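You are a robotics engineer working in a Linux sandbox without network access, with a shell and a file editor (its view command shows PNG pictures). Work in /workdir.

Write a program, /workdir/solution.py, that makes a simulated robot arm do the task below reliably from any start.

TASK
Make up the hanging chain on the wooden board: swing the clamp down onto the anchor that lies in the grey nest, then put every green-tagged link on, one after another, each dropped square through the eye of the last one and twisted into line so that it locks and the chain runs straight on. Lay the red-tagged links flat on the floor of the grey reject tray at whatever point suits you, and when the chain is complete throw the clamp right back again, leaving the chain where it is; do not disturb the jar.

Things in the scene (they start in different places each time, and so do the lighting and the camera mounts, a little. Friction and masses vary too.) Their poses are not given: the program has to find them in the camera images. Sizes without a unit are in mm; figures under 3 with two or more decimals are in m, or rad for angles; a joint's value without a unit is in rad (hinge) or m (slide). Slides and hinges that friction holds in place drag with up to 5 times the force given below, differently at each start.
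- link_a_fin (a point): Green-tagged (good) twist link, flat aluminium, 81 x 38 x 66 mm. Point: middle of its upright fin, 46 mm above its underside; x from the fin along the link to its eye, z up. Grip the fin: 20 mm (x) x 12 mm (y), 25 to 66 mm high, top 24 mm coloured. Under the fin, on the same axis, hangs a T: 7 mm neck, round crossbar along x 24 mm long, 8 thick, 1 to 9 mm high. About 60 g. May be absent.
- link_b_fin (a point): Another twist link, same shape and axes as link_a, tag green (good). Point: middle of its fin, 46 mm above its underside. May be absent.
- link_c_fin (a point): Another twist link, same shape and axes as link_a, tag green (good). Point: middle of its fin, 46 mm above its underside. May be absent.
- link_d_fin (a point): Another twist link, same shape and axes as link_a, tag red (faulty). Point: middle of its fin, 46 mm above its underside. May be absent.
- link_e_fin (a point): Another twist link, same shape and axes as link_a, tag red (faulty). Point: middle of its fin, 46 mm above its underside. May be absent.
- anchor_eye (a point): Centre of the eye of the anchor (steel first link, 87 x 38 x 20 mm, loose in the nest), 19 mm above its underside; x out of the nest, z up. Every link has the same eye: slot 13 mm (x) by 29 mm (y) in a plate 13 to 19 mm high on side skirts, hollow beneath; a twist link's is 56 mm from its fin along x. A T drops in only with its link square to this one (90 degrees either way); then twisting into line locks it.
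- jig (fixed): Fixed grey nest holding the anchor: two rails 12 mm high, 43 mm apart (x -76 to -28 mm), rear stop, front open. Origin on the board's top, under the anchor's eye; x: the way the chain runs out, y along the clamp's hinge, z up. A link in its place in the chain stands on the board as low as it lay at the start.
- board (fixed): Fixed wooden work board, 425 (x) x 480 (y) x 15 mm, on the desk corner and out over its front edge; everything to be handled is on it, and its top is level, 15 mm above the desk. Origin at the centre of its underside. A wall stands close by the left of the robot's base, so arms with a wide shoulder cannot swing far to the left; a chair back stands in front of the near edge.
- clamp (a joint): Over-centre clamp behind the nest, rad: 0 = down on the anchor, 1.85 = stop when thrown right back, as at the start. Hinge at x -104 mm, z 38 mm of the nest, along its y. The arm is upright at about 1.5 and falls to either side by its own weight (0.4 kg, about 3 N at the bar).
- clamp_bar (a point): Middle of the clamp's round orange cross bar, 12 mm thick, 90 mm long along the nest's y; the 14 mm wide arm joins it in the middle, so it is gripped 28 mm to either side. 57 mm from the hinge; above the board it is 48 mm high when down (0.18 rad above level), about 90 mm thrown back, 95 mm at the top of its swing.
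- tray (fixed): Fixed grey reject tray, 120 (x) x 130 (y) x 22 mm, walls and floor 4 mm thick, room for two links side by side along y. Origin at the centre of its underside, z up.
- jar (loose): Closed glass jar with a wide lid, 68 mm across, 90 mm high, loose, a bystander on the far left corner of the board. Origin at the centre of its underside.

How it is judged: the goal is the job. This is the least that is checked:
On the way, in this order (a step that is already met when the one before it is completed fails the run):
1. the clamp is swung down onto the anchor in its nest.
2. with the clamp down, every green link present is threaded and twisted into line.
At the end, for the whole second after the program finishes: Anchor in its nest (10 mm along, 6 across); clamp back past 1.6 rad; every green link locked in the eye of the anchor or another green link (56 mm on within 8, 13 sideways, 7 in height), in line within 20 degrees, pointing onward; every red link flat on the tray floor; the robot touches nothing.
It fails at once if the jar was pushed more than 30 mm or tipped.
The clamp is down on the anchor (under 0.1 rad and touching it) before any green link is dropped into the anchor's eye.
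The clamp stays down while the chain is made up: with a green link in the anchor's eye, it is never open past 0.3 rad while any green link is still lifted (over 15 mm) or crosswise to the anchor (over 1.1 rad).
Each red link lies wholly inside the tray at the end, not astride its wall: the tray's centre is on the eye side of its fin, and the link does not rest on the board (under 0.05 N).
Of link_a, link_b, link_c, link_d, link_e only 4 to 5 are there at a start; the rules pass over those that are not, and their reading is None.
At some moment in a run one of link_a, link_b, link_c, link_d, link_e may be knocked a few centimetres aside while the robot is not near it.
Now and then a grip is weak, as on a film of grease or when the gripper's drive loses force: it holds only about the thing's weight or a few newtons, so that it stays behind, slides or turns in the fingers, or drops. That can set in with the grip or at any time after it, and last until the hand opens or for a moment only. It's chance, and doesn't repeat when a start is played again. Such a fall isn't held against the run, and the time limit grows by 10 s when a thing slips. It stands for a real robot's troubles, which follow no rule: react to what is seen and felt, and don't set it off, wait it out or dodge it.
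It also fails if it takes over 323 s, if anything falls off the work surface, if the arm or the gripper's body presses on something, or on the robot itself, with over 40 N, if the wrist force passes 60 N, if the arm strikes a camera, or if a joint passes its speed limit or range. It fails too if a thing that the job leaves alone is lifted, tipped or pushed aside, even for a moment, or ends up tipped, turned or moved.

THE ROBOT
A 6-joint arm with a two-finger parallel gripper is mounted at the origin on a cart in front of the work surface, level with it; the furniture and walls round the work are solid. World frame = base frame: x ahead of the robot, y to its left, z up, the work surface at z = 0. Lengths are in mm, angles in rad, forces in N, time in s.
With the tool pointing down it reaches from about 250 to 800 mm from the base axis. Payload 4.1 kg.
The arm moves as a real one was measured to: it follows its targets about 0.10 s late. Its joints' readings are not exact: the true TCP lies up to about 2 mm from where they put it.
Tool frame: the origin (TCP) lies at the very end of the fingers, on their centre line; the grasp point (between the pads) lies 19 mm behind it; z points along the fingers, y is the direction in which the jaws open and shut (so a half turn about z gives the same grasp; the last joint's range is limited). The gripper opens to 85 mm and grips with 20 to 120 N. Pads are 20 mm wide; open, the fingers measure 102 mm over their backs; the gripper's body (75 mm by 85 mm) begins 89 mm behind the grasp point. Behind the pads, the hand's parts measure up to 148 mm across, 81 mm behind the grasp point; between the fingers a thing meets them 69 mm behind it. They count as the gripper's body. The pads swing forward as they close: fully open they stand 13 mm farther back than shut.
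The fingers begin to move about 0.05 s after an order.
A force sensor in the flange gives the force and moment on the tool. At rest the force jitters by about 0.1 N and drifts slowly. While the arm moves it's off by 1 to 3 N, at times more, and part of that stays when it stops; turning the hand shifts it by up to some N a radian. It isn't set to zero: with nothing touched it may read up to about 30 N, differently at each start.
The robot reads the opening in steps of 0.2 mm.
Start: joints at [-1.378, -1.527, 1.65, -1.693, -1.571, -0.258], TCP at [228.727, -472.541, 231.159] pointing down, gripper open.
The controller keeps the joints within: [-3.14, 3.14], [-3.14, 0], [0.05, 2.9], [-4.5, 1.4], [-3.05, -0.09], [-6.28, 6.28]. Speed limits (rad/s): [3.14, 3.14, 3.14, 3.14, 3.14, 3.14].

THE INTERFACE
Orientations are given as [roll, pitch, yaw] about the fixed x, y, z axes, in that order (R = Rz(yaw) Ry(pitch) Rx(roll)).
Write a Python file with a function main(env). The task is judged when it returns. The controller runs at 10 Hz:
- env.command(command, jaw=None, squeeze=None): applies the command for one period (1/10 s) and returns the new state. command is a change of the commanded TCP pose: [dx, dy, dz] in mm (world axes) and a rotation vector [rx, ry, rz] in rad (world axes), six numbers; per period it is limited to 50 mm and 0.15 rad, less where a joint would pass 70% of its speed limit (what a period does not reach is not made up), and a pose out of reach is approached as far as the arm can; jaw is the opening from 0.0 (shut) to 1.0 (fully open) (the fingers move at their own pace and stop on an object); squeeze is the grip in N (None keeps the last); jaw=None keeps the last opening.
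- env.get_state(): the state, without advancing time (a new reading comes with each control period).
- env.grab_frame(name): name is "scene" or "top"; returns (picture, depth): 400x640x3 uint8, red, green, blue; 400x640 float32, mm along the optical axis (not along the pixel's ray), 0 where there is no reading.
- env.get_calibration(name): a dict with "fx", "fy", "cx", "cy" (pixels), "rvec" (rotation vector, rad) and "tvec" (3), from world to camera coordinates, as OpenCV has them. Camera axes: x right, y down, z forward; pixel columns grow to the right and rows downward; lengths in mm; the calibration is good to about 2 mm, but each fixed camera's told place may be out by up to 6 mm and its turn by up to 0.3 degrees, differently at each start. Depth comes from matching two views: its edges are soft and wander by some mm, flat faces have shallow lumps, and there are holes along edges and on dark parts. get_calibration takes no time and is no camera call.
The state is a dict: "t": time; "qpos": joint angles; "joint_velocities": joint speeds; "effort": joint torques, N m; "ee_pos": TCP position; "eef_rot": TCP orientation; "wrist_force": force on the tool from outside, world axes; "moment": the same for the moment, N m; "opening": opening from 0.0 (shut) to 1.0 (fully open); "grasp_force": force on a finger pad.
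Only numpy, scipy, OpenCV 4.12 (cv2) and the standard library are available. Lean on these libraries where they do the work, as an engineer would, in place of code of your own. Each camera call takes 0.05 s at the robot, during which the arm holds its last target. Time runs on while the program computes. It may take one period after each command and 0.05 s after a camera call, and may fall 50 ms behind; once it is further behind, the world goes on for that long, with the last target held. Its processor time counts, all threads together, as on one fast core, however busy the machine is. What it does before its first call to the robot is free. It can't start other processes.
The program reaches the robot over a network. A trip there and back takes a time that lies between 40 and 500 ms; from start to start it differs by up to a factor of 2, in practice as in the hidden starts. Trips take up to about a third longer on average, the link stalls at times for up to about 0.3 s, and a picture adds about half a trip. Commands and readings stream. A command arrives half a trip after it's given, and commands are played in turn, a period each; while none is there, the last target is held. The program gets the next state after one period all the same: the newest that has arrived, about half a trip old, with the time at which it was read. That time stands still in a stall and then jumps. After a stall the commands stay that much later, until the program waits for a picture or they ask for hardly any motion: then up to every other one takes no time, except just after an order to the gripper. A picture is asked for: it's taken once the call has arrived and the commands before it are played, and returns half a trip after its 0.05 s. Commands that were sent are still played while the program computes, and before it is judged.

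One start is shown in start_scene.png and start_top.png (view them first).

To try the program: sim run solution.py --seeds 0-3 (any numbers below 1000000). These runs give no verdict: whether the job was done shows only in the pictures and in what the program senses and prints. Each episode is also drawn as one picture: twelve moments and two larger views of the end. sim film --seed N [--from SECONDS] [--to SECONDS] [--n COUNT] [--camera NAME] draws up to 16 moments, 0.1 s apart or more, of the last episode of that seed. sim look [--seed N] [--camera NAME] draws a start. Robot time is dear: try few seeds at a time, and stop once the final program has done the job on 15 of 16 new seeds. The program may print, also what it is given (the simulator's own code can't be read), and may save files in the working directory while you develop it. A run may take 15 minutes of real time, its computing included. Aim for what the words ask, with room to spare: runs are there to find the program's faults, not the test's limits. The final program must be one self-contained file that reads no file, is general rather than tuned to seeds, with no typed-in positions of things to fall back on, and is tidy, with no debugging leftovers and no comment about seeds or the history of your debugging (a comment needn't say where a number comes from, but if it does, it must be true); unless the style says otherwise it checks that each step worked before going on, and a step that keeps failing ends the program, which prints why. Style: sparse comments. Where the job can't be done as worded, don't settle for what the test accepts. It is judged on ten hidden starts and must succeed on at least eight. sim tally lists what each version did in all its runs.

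View /workdir/start_scene.png

View /workdir/start_top.png

```bash
cd /workdir; ls -la; sim --help; sim run --help; sim film --help; sim look --help; nproc; python3 -c "import cv2,scipy,numpy;print(cv2.__version__,scipy.__version__,numpy.__version__)"; python3 -c "import matplotlib"
```

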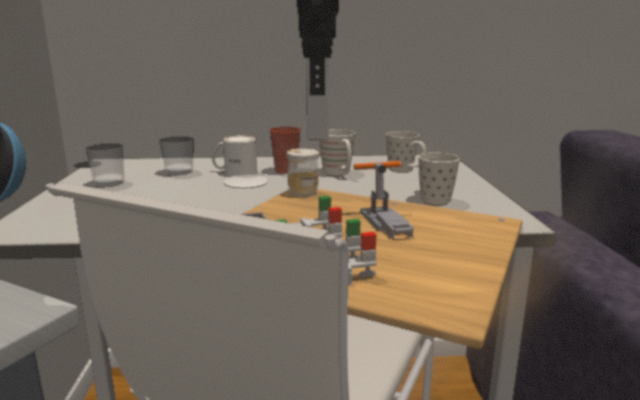

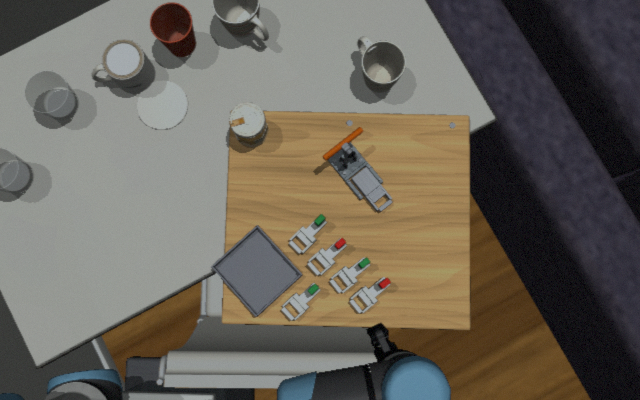

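```text
total 760
drwxr-xr-x  3 agent agent   4096 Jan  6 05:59 .
drwxr-xr-x 23 root  root    4096 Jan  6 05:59 ..
drwxr-xr-x  2 agent agent   4096 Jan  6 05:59 pics
-rw-r--r--  1 agent agent 359880 Jan  1  1970 start_scene.png
-rw-r--r--  1 agent agent 404958 Jan  1  1970 start_top.png
usage: sim [-h] {run,look,film,tally} ...

positional arguments:
  {run,look,film,tally}

options:
  -h, --help            show this help message and exit
usage: sim run [-h] [--seeds SEEDS] [--film] program

positional arguments:
  program

options:
  -h, --help     show this help message and exit
  --seeds SEEDS
  --film
usage: sim film [-h] [--seed SEED] [--from START] [--to STOP] [--n N]
                [--camera CAMERA]

options:
  -h, --help       show this help message and exit
  --seed SEED
  --from START
  --to STOP
  --n N
  --camera CAMERA
usage: sim look [-h] [--seed SEED] [--camera CAMERA]

options:
  -h, --help       show this help message and exit
  --seed SEED
  --camera CAMERA
4
4.12.0 1.16.1 2.3.5
Traceback (most recent call last):
  File "<string>", line 1, in <module>
    import matplotlib
ModuleNotFoundError: No module named 'matplotlib'
```

```bash
cd /workdir; mkdir -p data; cat > cap.py <<'E'
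import numpy as np, time, os, pickle
def main(env):
    s=env.get_state(); print(s)
    d={'s':s}
    for n in ('top','scene'):
        d[n+'_cal']=env.get_calibration(n); print(d[n+'_cal'])
        d[n]=[env.grab_frame(n) for _ in range(4)]
        print(env.get_state()['t'])
    k=0
    while os.path.exists(f'data/c{k}.pkl'): k+=1
    pickle.dump(d,open(f'data/c{k}.pkl','wb')); print(k, os.getcwd())
E
time sim run cap.py --seeds 0-3; ls data pics
```

```text
seed 0: ran (4.39 s)
  peaks (forces smoothed over 0.04 s; joint_speed as a share of its limit): {'wrist_N': 0.02, 'joint_speed': 0.0}
  printed:
    {'t': 0.0, 'qpos': array([-1.378116, -1.527108,  1.64964 , -1.693188, -1.5708  , -0.258156]), 'joint_velocities': array([ 5.00952042e-04, -3.59912280e-05, -1.19180239e-03, -3.16730231e-04,
           -9.38091267e-04,  3.43071368e-04]), 'effort': array([ 3.26426325e-03, -2.48632357e+01, -2.29735163e+01, -2.52780882e+00,
           -6.01733448e-03,  1.71014212e-03]), 'ee_pos': array([ 228.71565816, -472.52676621,  231.14200248]), 'eef_rot': array([-3.14156038e+00,  1.36614463e-04, -1.11996000e+00]), 'wrist_force': array([ 2.8406849 ,  5.02184364, -8.38365048]), 'moment': array([ 0.15900049, -0.01841514,  0.04348258]), 'grasp_force': 0.0, 'opening': 0.9996604215456675}
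    {'fx': 696.3713208458387, 'fy': 696.3713208458387, 'cx': 315.28976670970553, 'cy': 212.51350340330717, 'rvec': array([ 2.15829459, -2.15232047,  0.1416363 ]), 'tvec': array([-334.59773204,  524.30192203, 1314.37826373])}
    1.4083
    {'fx': 500.44836255598017, 'fy': 500.44836255598017, 'cx': 318.78246502283133, 'cy': 192.8016249292902, 'rvec': array([ 1.6543916 , -1.07889601,  0.72821745]), 'tvec': array([-539.07666063,  174.98151447,  580.94011099])}
    2.95
    3 /workdir
seed 1: ran (3.92 s)
  peaks (forces smoothed over 0.04 s; joint_speed as a share of its limit): {'wrist_N': 0.02, 'joint_speed': 0.0}
  printed:
    {'t': 0.0, 'qpos': array([-1.378092, -1.527084,  1.649604, -1.693212, -1.570788, -0.258084]), 'joint_velocities': array([-1.21765783e-04,  4.02981409e-04, -1.05898741e-03,  2.05722566e-05,
            7.94738062e-04,  1.12879826e-03]), 'effort': array([ 4.19414364e-03, -2.48688587e+01, -2.29713940e+01, -2.52717201e+00,
           -1.27887097e-03,  3.98809476e-03]), 'ee_pos': array([ 228.73482142, -472.54203555,  231.14982426]), 'eef_rot': array([-3.14155798e+00,  9.87463366e-05, -1.12000800e+00]), 'wrist_force': array([ 0.62684029, -5.0997244 , -2.17026259]), 'moment': array([ 0.01607293,  0.00662948, -0.00096985]), 'grasp_force': 0.0, 'opening': 0.9996604215456675}
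    {'fx': 696.3713208458387, 'fy': 696.3713208458387, 'cx': 315.28976670970553, 'cy': 212.51350340330717, 'rvec': array([ 2.14945748, -2.19063993,  0.12001136]), 'tvec': array([-341.13733763,  498.49415677, 1320.72716265])}
    1.1417
    {'fx': 500.44836255598017, 'fy': 500.44836255598017, 'cx': 318.78246502283133, 'cy': 192.8016249292902, 'rvec': array([ 1.67351446, -1.05701757,  0.74518889]), 'tvec': array([-533.56640237,  169.12381173,  561.25856119])}
    2.475
    2 /workdir
seed 2: ran (3.58 s)
  peaks (forces smoothed over 0.04 s; joint_speed as a share of its limit): {'wrist_N': 0.02, 'joint_speed': 0.0}
  printed:
    {'t': 0.0, 'qpos': array([-1.378068, -1.527084,  1.649616, -1.6932  , -1.570824, -0.258072]), 'joint_velocities': array([-0.00023406, -0.00015925,  0.00028263,  0.00038295,  0.0003584 ,
           -0.00031907]), 'effort': array([ 3.27966769e-03, -2.48726386e+01, -2.29736839e+01, -2.52789430e+00,
           -5.62824306e-03, -3.09391512e-03]), 'ee_pos': array([ 228.73373263, -472.5308411 ,  231.1427565 ]), 'eef_rot': array([-3.14158666e+00,  1.31139772e-04, -1.11999600e+00]), 'wrist_force': array([-0.21630612, -1.68658384, -7.27772149]), 'moment': array([ 0.05181149, -0.10541645,  0.02374991]), 'grasp_force': 0.0, 'opening': 0.9996604215456675}
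    {'fx': 696.3713208458387, 'fy': 696.3713208458387, 'cx': 315.28976670970553, 'cy': 212.51350340330717, 'rvec': array([ 2.12210513, -2.18600083,  0.13053817]), 'tvec': array([-330.0570953 ,  519.70236539, 1343.75978769])}
    1.1
    {'fx': 500.44836255598017, 'fy': 500.44836255598017, 'cx': 318.78246502283133, 'cy': 192.8016249292902, 'rvec': array([ 1.68418642, -1.06128564,  0.74886652]), 'tvec': array([-544.98113063,  157.29050264,  587.62487775])}
    2.1833
    1 /workdir
seed 3: ran (3.48 s)
  peaks (forces smoothed over 0.04 s; joint_speed as a share of its limit): {'wrist_N': 0.02, 'joint_speed': 0.0}
  printed:
    {'t': 0.0, 'qpos': array([-1.378092, -1.527096,  1.649592, -1.6932  , -1.570764, -0.258096]), 'joint_velocities': array([-0.00038236,  0.00069417, -0.00019147,  0.00056221, -0.00036513,
           -0.0001076 ]), 'effort': array([-3.09292213e-04, -2.48789890e+01, -2.29746499e+01, -2.52308353e+00,
           -3.60475553e-03, -6.20015010e-04]), 'ee_pos': array([ 228.74204244, -472.54037894,  231.16058437]), 'eef_rot': array([-3.14153783e+00,  8.10176261e-05, -1.11999600e+00]), 'wrist_force': array([2.46527253, 0.20136914, 0.6429054 ]), 'moment': array([-0.00737355, -0.03192585,  0.02393778]), 'grasp_force': 0.0, 'opening': 0.9996604215456675}
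    {'fx': 696.3713208458387, 'fy': 696.3713208458387, 'cx': 315.28976670970553, 'cy': 212.51350340330717, 'rvec': array([ 2.14828304, -2.1756809 ,  0.11790667]), 'tvec': array([-339.56560987,  510.50492898, 1343.66866742])}
    1.025
    {'fx': 500.44836255598017, 'fy': 500.44836255598017, 'cx': 318.78246502283133, 'cy': 192.8016249292902, 'rvec': array([ 1.70076522, -1.01371293,  0.75316643]), 'tvec': array([-530.27811895,  154.71027878,  586.935237  ])}
    2.1167
    0 /workdir
4 run
data:
c0.pkl
c1.pkl
c2.pkl
c3.pkl

pics:

real	0m10.179s
user	0m0.030s
sys	0m0.000s
```

```bash
cd /workdir; cat > v.py <<'E'
import pickle,cv2,numpy as np
ims=[];ds=[];sc=[]
for k in range(4):
    d=pickle.load(open(f'data/c{k}.pkl','rb'))
    for n in('top','scene'):
        c=d[n+'_cal'];R=cv2.Rodrigues(c['rvec'])[0];print(n,-R.T@c['tvec'])
    c=d['top_cal'];R=cv2.Rodrigues(c['rvec'])[0]
    im=np.mean([f[0] for f in d['top']],0).astype(np.uint8)
    z=d['top'][0][1]
    v,u=np.mgrid[:400,:640]
    P=(np.stack([(u-c['cx'])/c['fx']*z,(v-c['cy'])/c['fy']*z,z],-1)-c['tvec'])@R
    h=cv2.applyColorMap(np.clip((P[...,2])*2.5,0,255).astype(np.uint8),cv2.COLORMAP_TURBO);h[z==0]=0
    ims.append(cv2.resize(im[90:350,200:490,::-1],None,fx=3,fy=3,interpolation=cv2.INTER_CUBIC))
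    ds.append(cv2.resize(h[90:350,200:490],None,fx=3,fy=3,interpolation=cv2.INTER_NEAREST))
    sc.append(cv2.resize(d['scene'][0][0][130:350,230:550,::-1],None,fx=3,fy=3,interpolation=cv2.INTER_CUBIC))
    Z=np.array([f[1] for f in d['top']]);print(Z[:,230:300,410:450].std(0).mean(),P[230:300,410:450,2].mean(),P[230:300,410:450,2].std(), np.array([f[0] for f in d['top']])[:,230:300,410:450].std(0).mean())
for n,a in(('a',ims),('b',ds),('c',sc)):cv2.imwrite(f'pics/{n}.png',np.vstack([np.hstack(a[:2]),np.hstack(a[2:])]))
E
python3 v.py
```

View /workdir/pics/a.png

View /workdir/pics/b.png

View /workdir/pics/c.png

```text
top [ 352.41859057 -349.6128063  1391.02034364]
scene [-207.45173708 -694.58086096  352.34121333]
11.799416 27.64208605446487 96.69605015316573 1.2709759436739898
top [ 337.16828025 -349.18668487 1396.10343874]
scene [-217.00471855 -706.25699359  348.07720845]
10.664279 19.918419120160976 78.20866145687033 1.271172557391643
top [ 350.8963576  -341.66211929 1367.23446712]
scene [-196.16865918 -687.57218624  342.15418716]
12.508778 11.253908406798505 67.95180552246097 1.284810314445619
top [ 351.12012736 -330.97152474 1371.71821956]
scene [-212.33976224 -705.95702388  339.48504357]
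14.605897 23.340489207622728 105.42714129391553 1.3002805848906394
```

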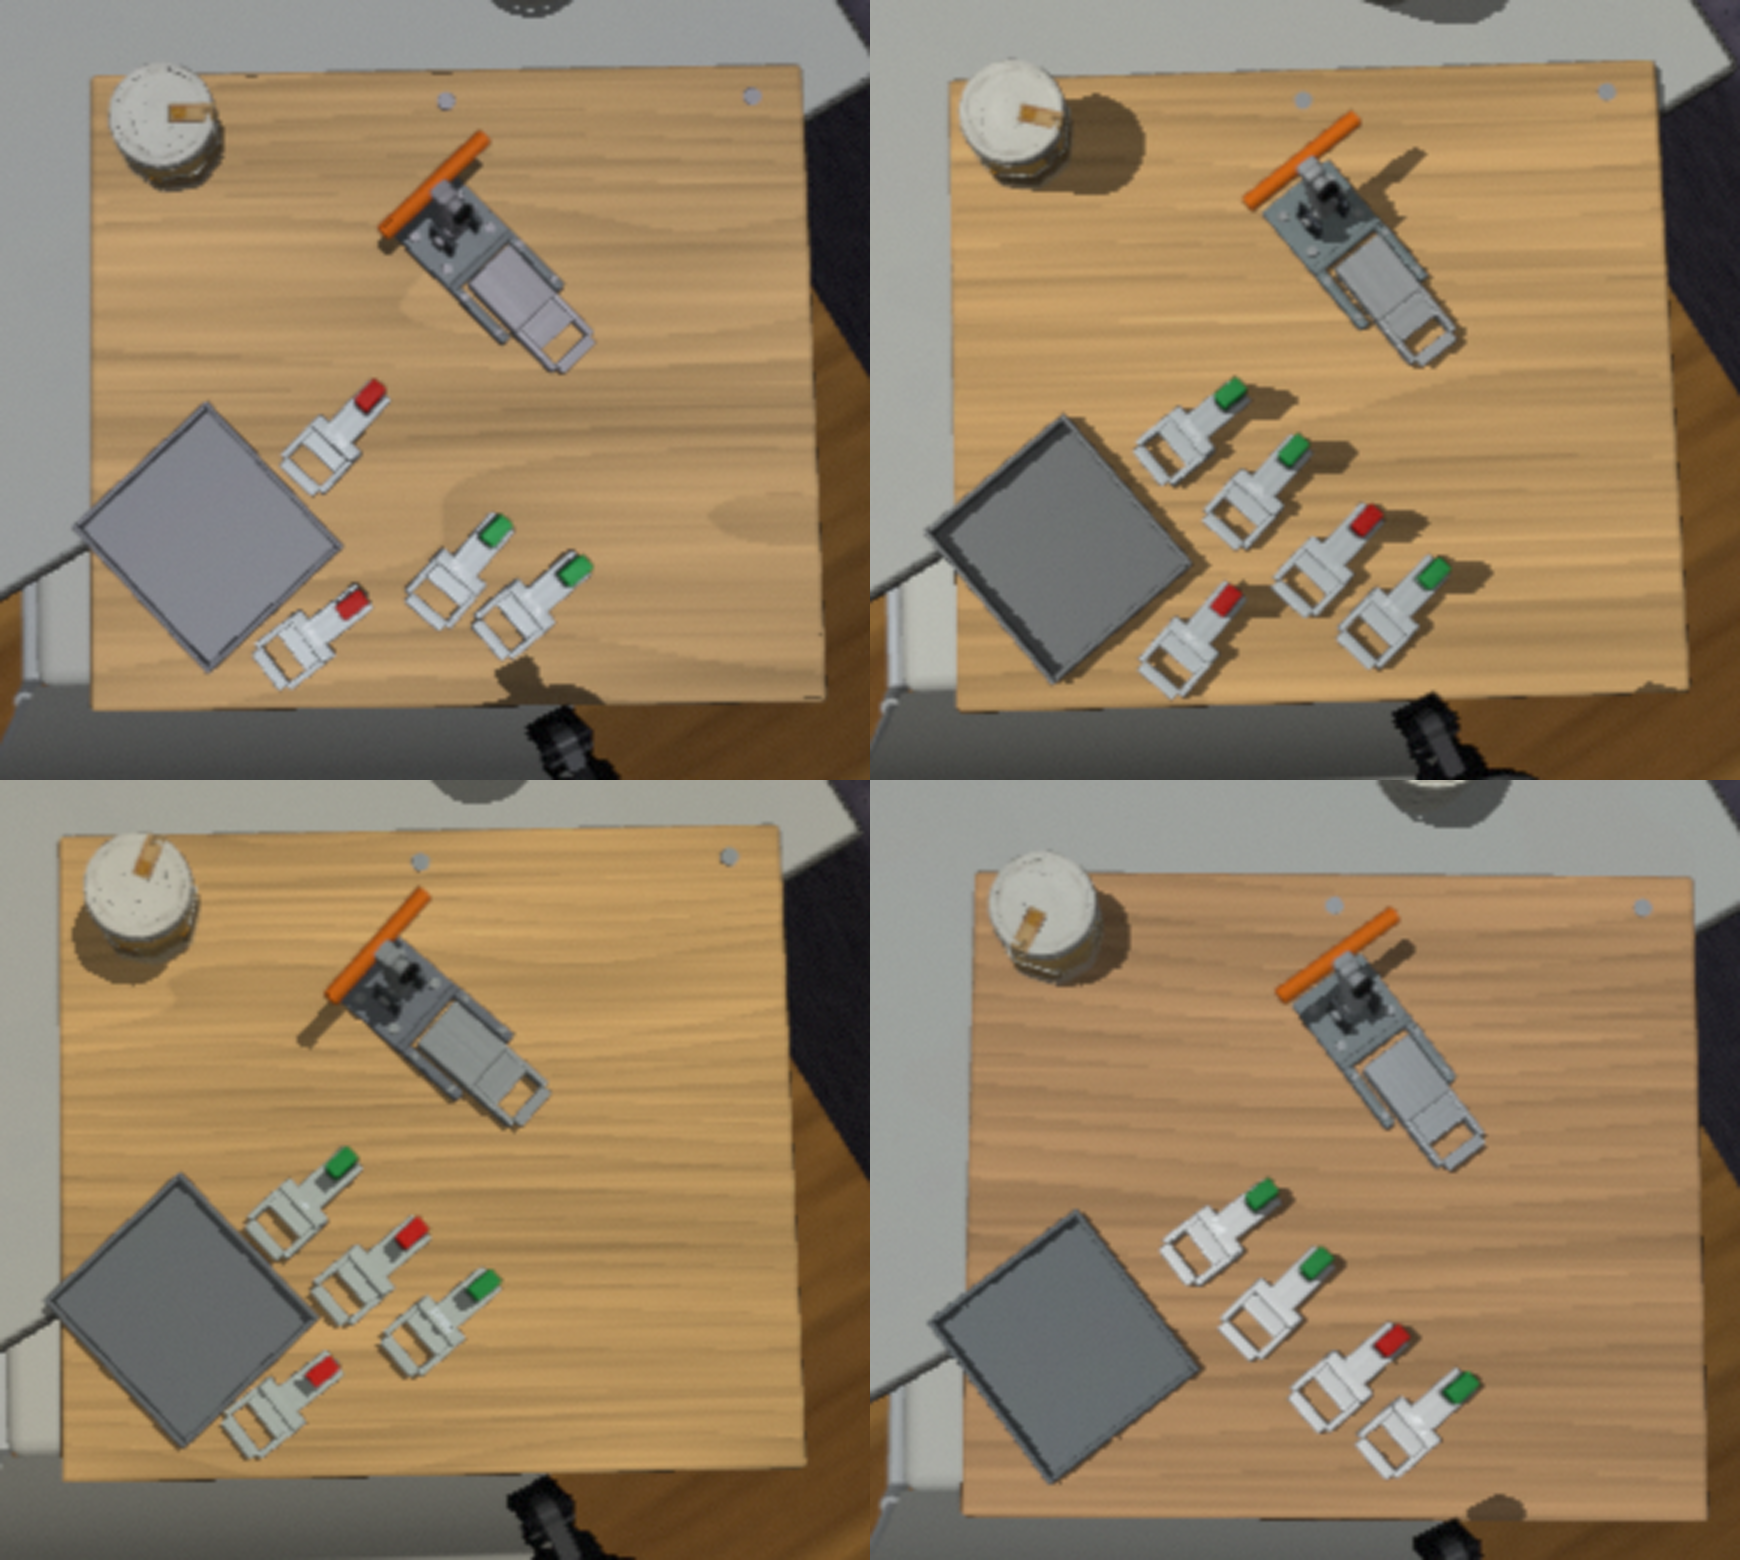

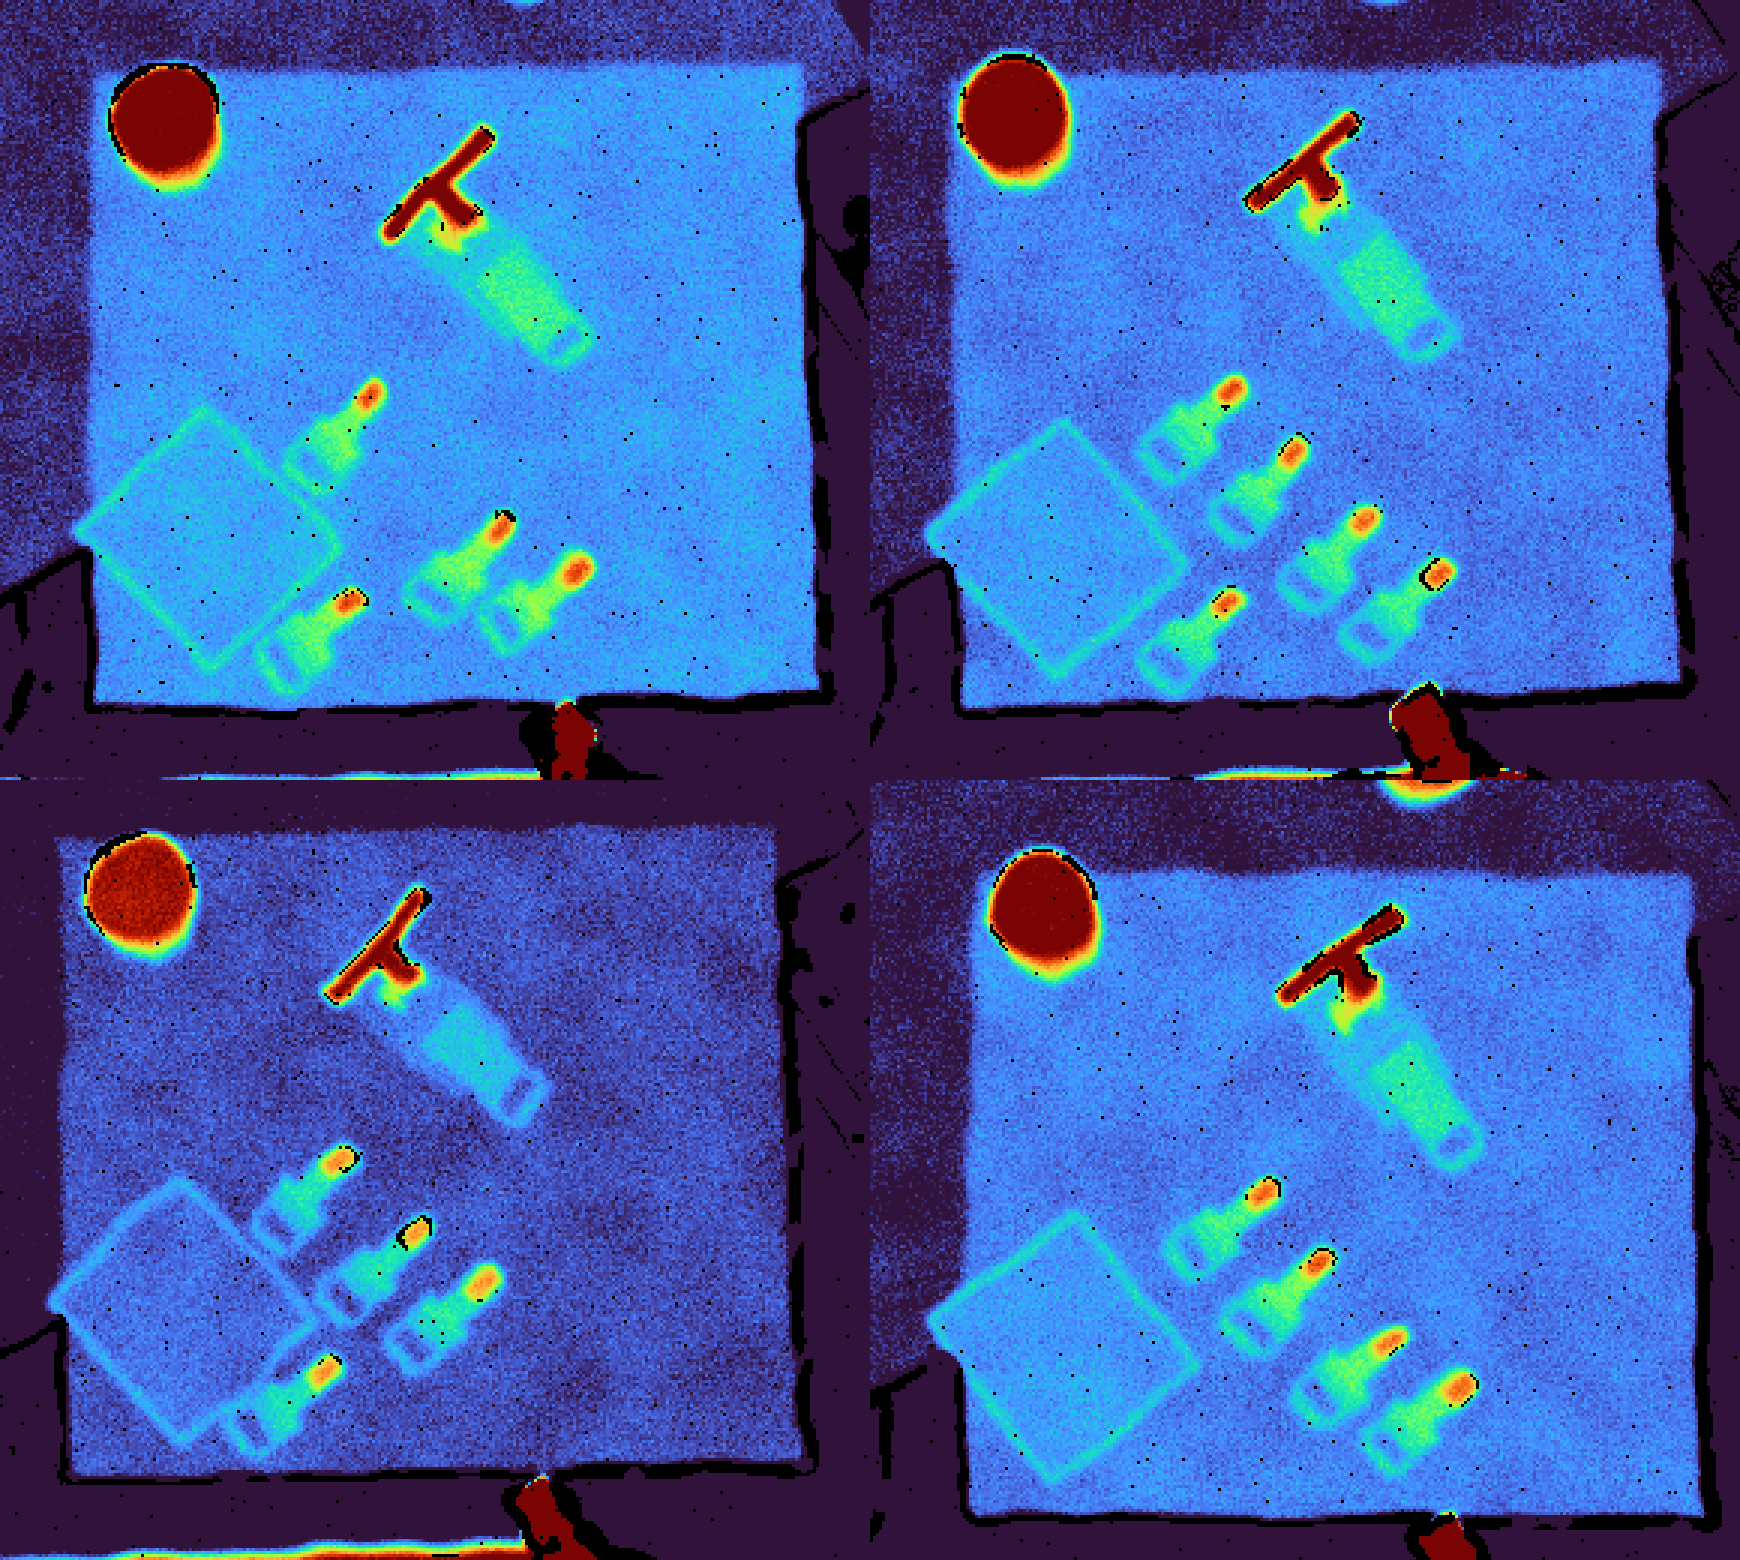

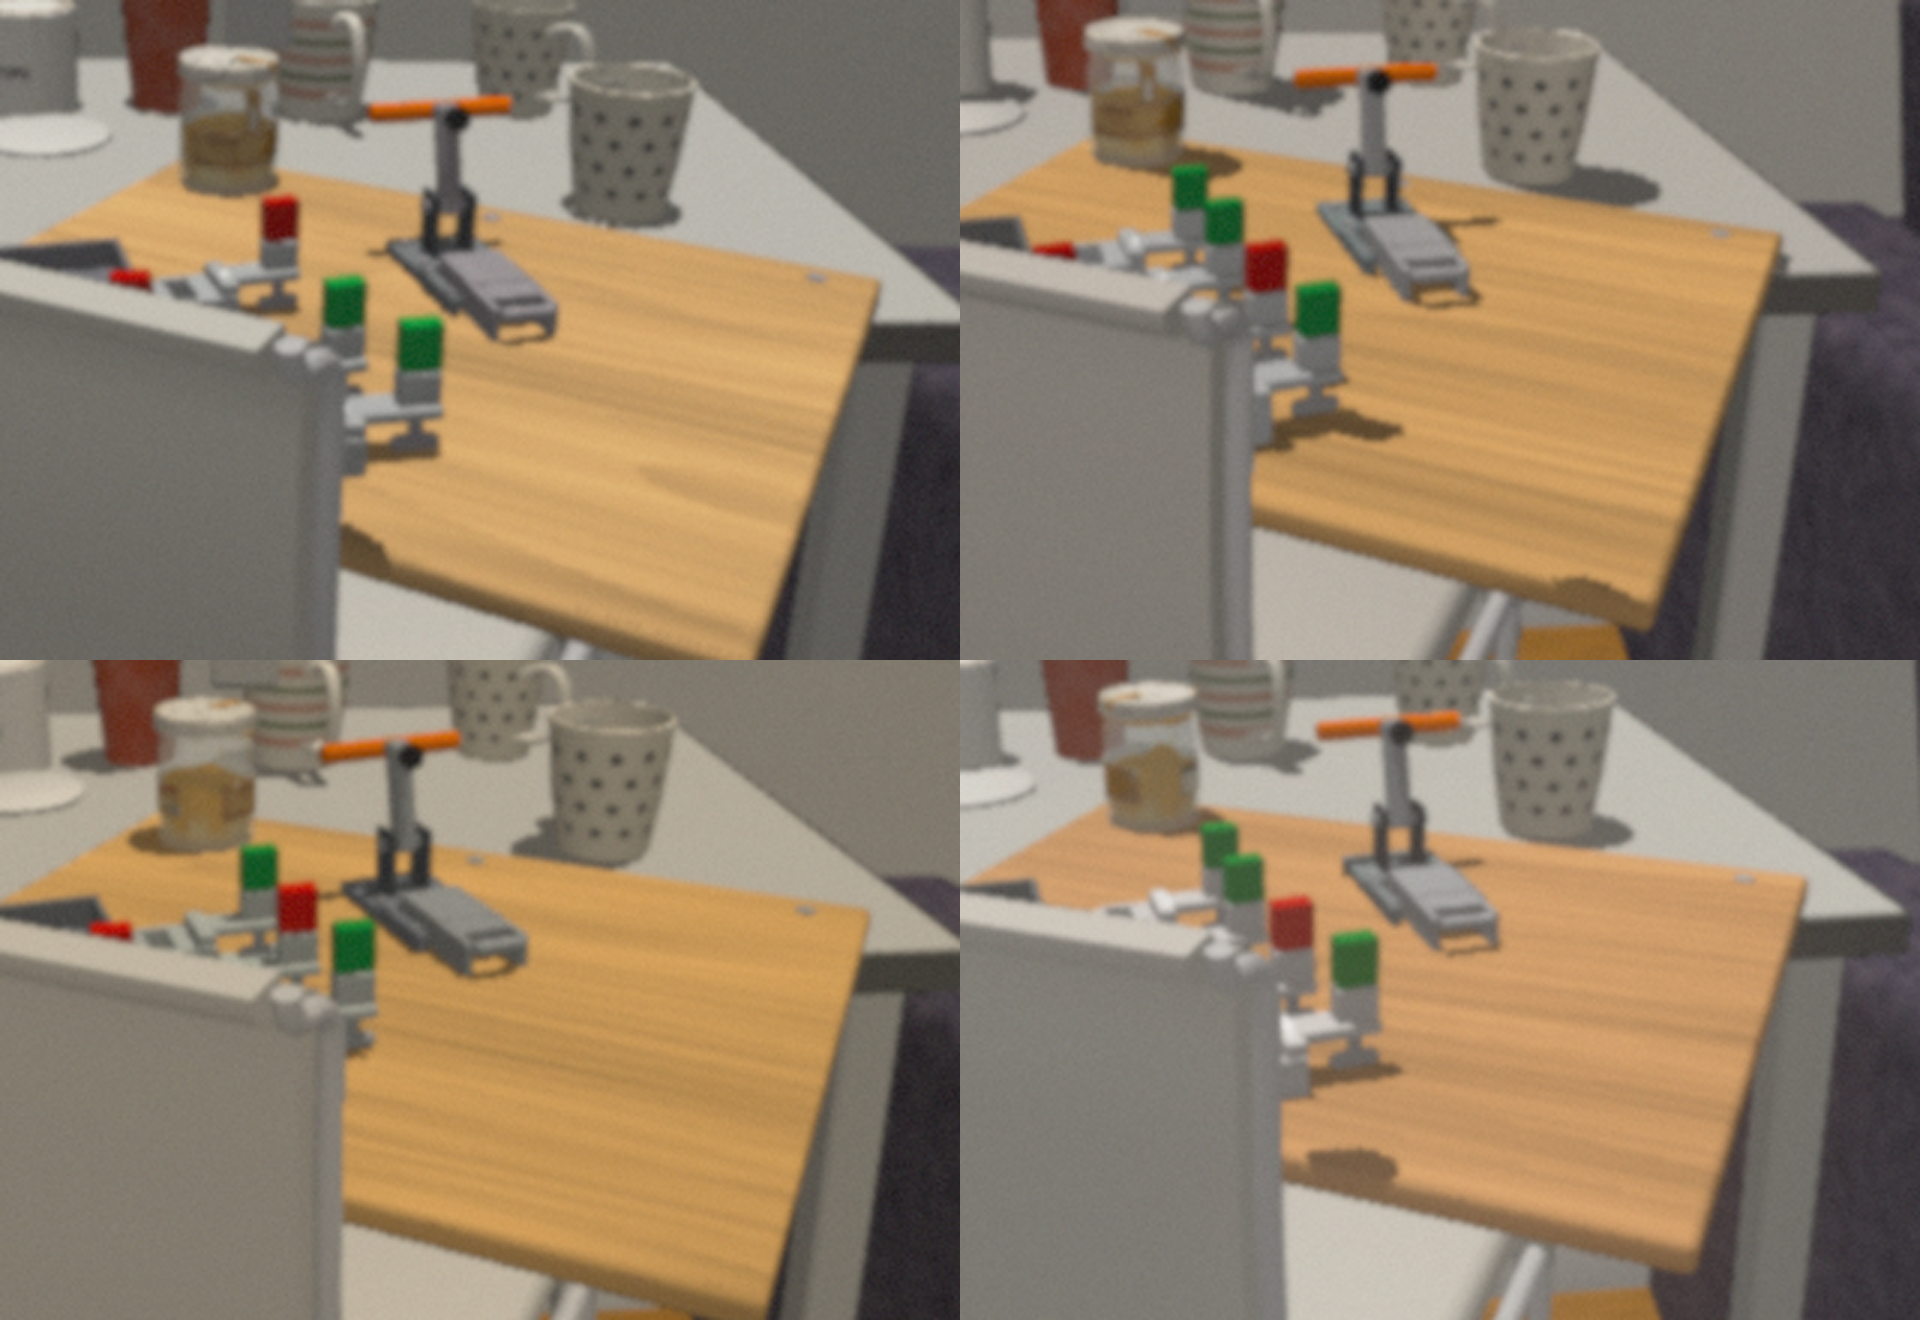

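```bash
cd /workdir; sim look --seed 1 --camera scene; sim look --seed 1;  cat > v2.py <<'E'
import pickle,cv2,numpy as np
from scipy import ndimage as ni, optimize as op
outs=[];hs=[];an=[]
for k in range(4):
    d=pickle.load(open(f'data/c{k}.pkl','rb'))
    c=d['top_cal'];R=cv2.Rodrigues(c['rvec'])[0];C=-R.T@c['tvec']
    im=np.mean([f[0] for f in d['top']],0)
    z=np.median([f[1] for f in d['top']],0)
    v,u=np.mgrid[:400,:640]
    ray=np.stack([(u-c['cx'])/c['fx'],(v-c['cy'])/c['fy'],u*0+1],-1)@R
    P=C+ray*z[...,None]
    def pr(p):
        q=p@R.T+c['tvec'];return [q[...,1]/q[...,2]*c['fy']+c['cy'],q[...,0]/q[...,2]*c['fx']+c['cx']]
    def at(m,h):
        r=ray[m];return C+r*((h-C[2])/r[:,2])[:,None]
    def W(p,l):
        cs,sn=np.cos(p[2]),np.sin(p[2]);return np.stack([p[0]+cs*l[...,0]-sn*l[...,1],p[1]+sn*l[...,0]+cs*l[...,1],l[...,2]+15],-1)
    r,g,b=im.transpose(2,0,1)
    wood=(r>1.35*b)&(g>.65*r)&(g<.92*r)&(abs(P[...,2]-15)<20)
    zb=np.median(P[wood][:,2]);kk=np.median((b/r)[wood]);G=b-kk*r
    w2=(r>1.35*b)&(g>.65*r)&(g<.92*r)&(r>110)&ni.binary_dilation(ni.binary_opening(wood,iterations=2),iterations=6)
    print(zb,kk,np.median(im[wood],0),G[wood].std(),cv2.minAreaRect(at(w2,15)[:,:2].astype('f4')))
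    ch=P[355:385,170:270].reshape(-1,3);ch=ch[(ch[:,2]<400)&(ch[:,2]>100)];print('chair',np.percentile(ch,[2,98],axis=0))
    lab,n=ni.label((((g>1.4*r)&(g>1.2*b))|((r>2.5*g)&(r>2.5*b)&(b>.6*g)))&(im.max(2)>60)&(v>150)&(u>220))
    for i in range(1,n+1):
        m=lab==i
        if m.sum()<25:continue
        p=at(m,78).mean(0);print(p,np.median(im[m],0))
        e=[]
        for x in np.linspace(40,66,10):e+=[(x,19,19,0,1),(x,-19,19,0,-1)]
        for y in np.linspace(-10,10,8):e+=[(69,y,19,1,0),(62.5,y,19,-1,0),(49.5,y,19,1,0)]
        for x in np.linspace(14,26,10):e+=[(x,9,25,0,1),(x,-9,25,0,-1)]
        e=np.array(e);N=np.c_[e[:,3:],0*e[:,0]]*1.5
        f=lambda q:-(ni.map_coordinates(G,pr(W(q,e[:,:3]-N)),order=1)-ni.map_coordinates(G,pr(W(q,e[:,:3]+N)),order=1)).mean()
        a=min(np.arange(0,6.28,.02),key=lambda a:f([*p[:2],a]));q0=np.r_[p[:2],a]
        q=op.minimize(f,q0,method='Nelder-Mead',options=dict(initial_simplex=q0+np.r_[[[0,0,0]],np.diag([1,1,.02])])).x
        Y,X=np.mgrid[-30:30:.125,-20:80:.125]
        pp=pr(W(q,np.stack([X,Y,X*0+21],-1)))
        outs.append(np.stack([ni.map_coordinates(im[...,j],pp,order=3) for j in(2,1,0)],-1));hs.append(ni.map_coordinates(P[...,2]-zb,pp,order=0))
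    m=(r>1.7*g)&(g>2*b)&(r>120)&(P[...,2]>50);B=at(m,106);print('bar',np.median(im[m],0));p=B.mean(0);y=np.linalg.svd(B-p)[2][0];a=np.arctan2(y[1],y[0])+np.pi/2
    if np.cos(a)>0:a+=np.pi
    print(p,a)
    Y,X=np.mgrid[-50:50:.25,-20:180:.25]
    pp=pr(W([p[0],p[1],a],np.stack([X,Y,X*0+19],-1)))
    an.append(np.stack([ni.map_coordinates(im[...,j],pp,order=3) for j in(2,1,0)],-1))
o=np.mean(outs,0);H=np.median(hs,0);print(H[240,::16].round())
o=np.clip(o+1.0*(o-cv2.GaussianBlur(o,(0,0),12)),0,255)
o[::80,::4]=0;o[::4,::80]=0
h=cv2.applyColorMap(np.clip(H*6,0,255).astype('u1'),cv2.COLORMAP_TURBO)
for a in an:a[::40,::4]=0;a[::4,::40]=0
cv2.imwrite('pics/a.png',np.vstack([np.hstack([o,h]),np.hstack(an[:2]),np.hstack(an[2:])]))
cv2.imwrite('pics/b.png',np.hstack([cv2.resize(np.mean([f[0] for f in pickle.load(open(f'data/c{k}.pkl','rb'))['scene']],0)[150:290,280:425,::-1],None,fx=6,fy=6,interpolation=cv2.INTER_LANCZOS4) for k in (0,2)]))
E
python3 v2.py; file pics/*
```

View /workdir/pics/a.png

View /workdir/pics/b.png

```text
picture: /workdir/pics/look_1.png
picture: /workdir/pics/look_2.png
19.73197626577985 0.5736111111111111 [173.25 141.25  99.5 ] 2.231505470074441 ((497.5979309082031, -419.5180969238281), (423.42584228515625, 486.4035949707031), 0.07356183975934982)
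chair [[ 193.44972356 -258.93874007  110.37605799]
 [ 239.3025672   -94.60659447  151.25484602]]
[ 483.20159026 -360.53429008   78.        ] [162.     41.875  37.75 ]
[ 397.08511431 -437.73219548   78.        ] [ 55.625 142.25   78.625]
[ 371.69057929 -486.75213861   78.        ] [ 54.75 139.5   77.75]
[ 352.69531466 -347.42892536   78.        ] [168.5   45.5   42.75]
bar [175.    84.25  22.75]
[ 612.60866756 -401.4995865   106.        ] 3.8983134937912354
16.15109601733468 0.5292479108635098 [182.5  146.25  96.75] 2.8647867960638154 ((500.0351867675781, -413.09326171875), (489.6040954589844, 429.14599609375), 89.83544921875)
chair [[ 196.65843718 -253.27352405  110.58950474]
 [ 242.82327443  -92.11310656  149.42366904]]
[ 488.048554   -353.18579967   78.        ] [ 45.25 128.    65.5 ]
[ 450.2496663  -392.15553484   78.        ] [ 44.25 127.75  65.75]
[ 404.75985825 -437.20989149   78.        ] [156.25  32.5   28.  ]
[ 370.10478312 -477.46636223   78.        ] [ 42.75  120.375  62.75 ]
[ 357.34427847 -347.05976815   78.        ] [161.  36.  32.]
bar [191.25  96.75  22.  ]
[ 631.28974712 -402.68202127  106.        ] 3.798797585999809
8.373822126882942 0.5033467202141901 [179.   142.5   90.25] 3.0417880819543583 ((492.54754638671875, -406.3923645019531), (423.51165771484375, 485.0509033203125), 0.05622347444295883)
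chair [[ 185.64698276 -261.40030109  112.21442073]
 [ 232.06015993  -94.72285948  142.4801509 ]]
[ 477.59903584 -346.34881243   78.        ] [ 40.   126.75  60.5 ]
[ 433.40855682 -388.91491473   78.        ] [177.25  35.    29.  ]
[ 400.21765419 -432.7342757    78.        ] [ 41.25 127.5   61.  ]
[ 349.54049853 -332.2652192    78.        ] [177.5   36.25  29.25]
bar [178.75   88.125  20.75 ]
[ 608.73200053 -370.71771366  106.        ] 3.970322551424255
16.00919623171785 0.5557324840764332 [166.25 130.5   92.5 ] 2.329968278169821 ((500.818359375, -413.303955078125), (485.85321044921875, 423.2762451171875), 89.77722930908203)
chair [[ 211.71412551 -250.58074281  106.93046921]
 [ 241.90343316  -93.88921378  137.24128909]]
[ 490.58114187 -360.71131301   78.        ] [ 42.625 123.75   63.375]
[ 448.1246614 -394.9095413   78.       ] [ 43.    124.625  63.375]
[ 400.23275139 -441.66405676   78.        ] [163.25  35.25  30.5 ]
[ 371.62315607 -483.51219682   78.        ] [ 40.25  120.375  60.5  ]
bar [183.   92.5  23.5]
[ 637.06688594 -406.98904631  106.        ] 3.7791810543292184
[ 3.  9. 20. 44. 53. 60. 61. 62. 63. 63. 61. 60. 58. 52. 40. 33. 28. 27.
 26. 26. 25. 25. 25. 25. 26. 25. 25. 25. 23. 21. 20. 18. 18. 16. 12.  7.
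  2.  1.  1.  1.  3. 11. 14. 15. 14.  9.  5.  2.  2.  1.]
[ WARN:0@4.103] global loadsave.cpp:1063 imwrite_ Unsupported depth image for selected encoder is fallbacked to CV_8U.
bash: file: command not found
```

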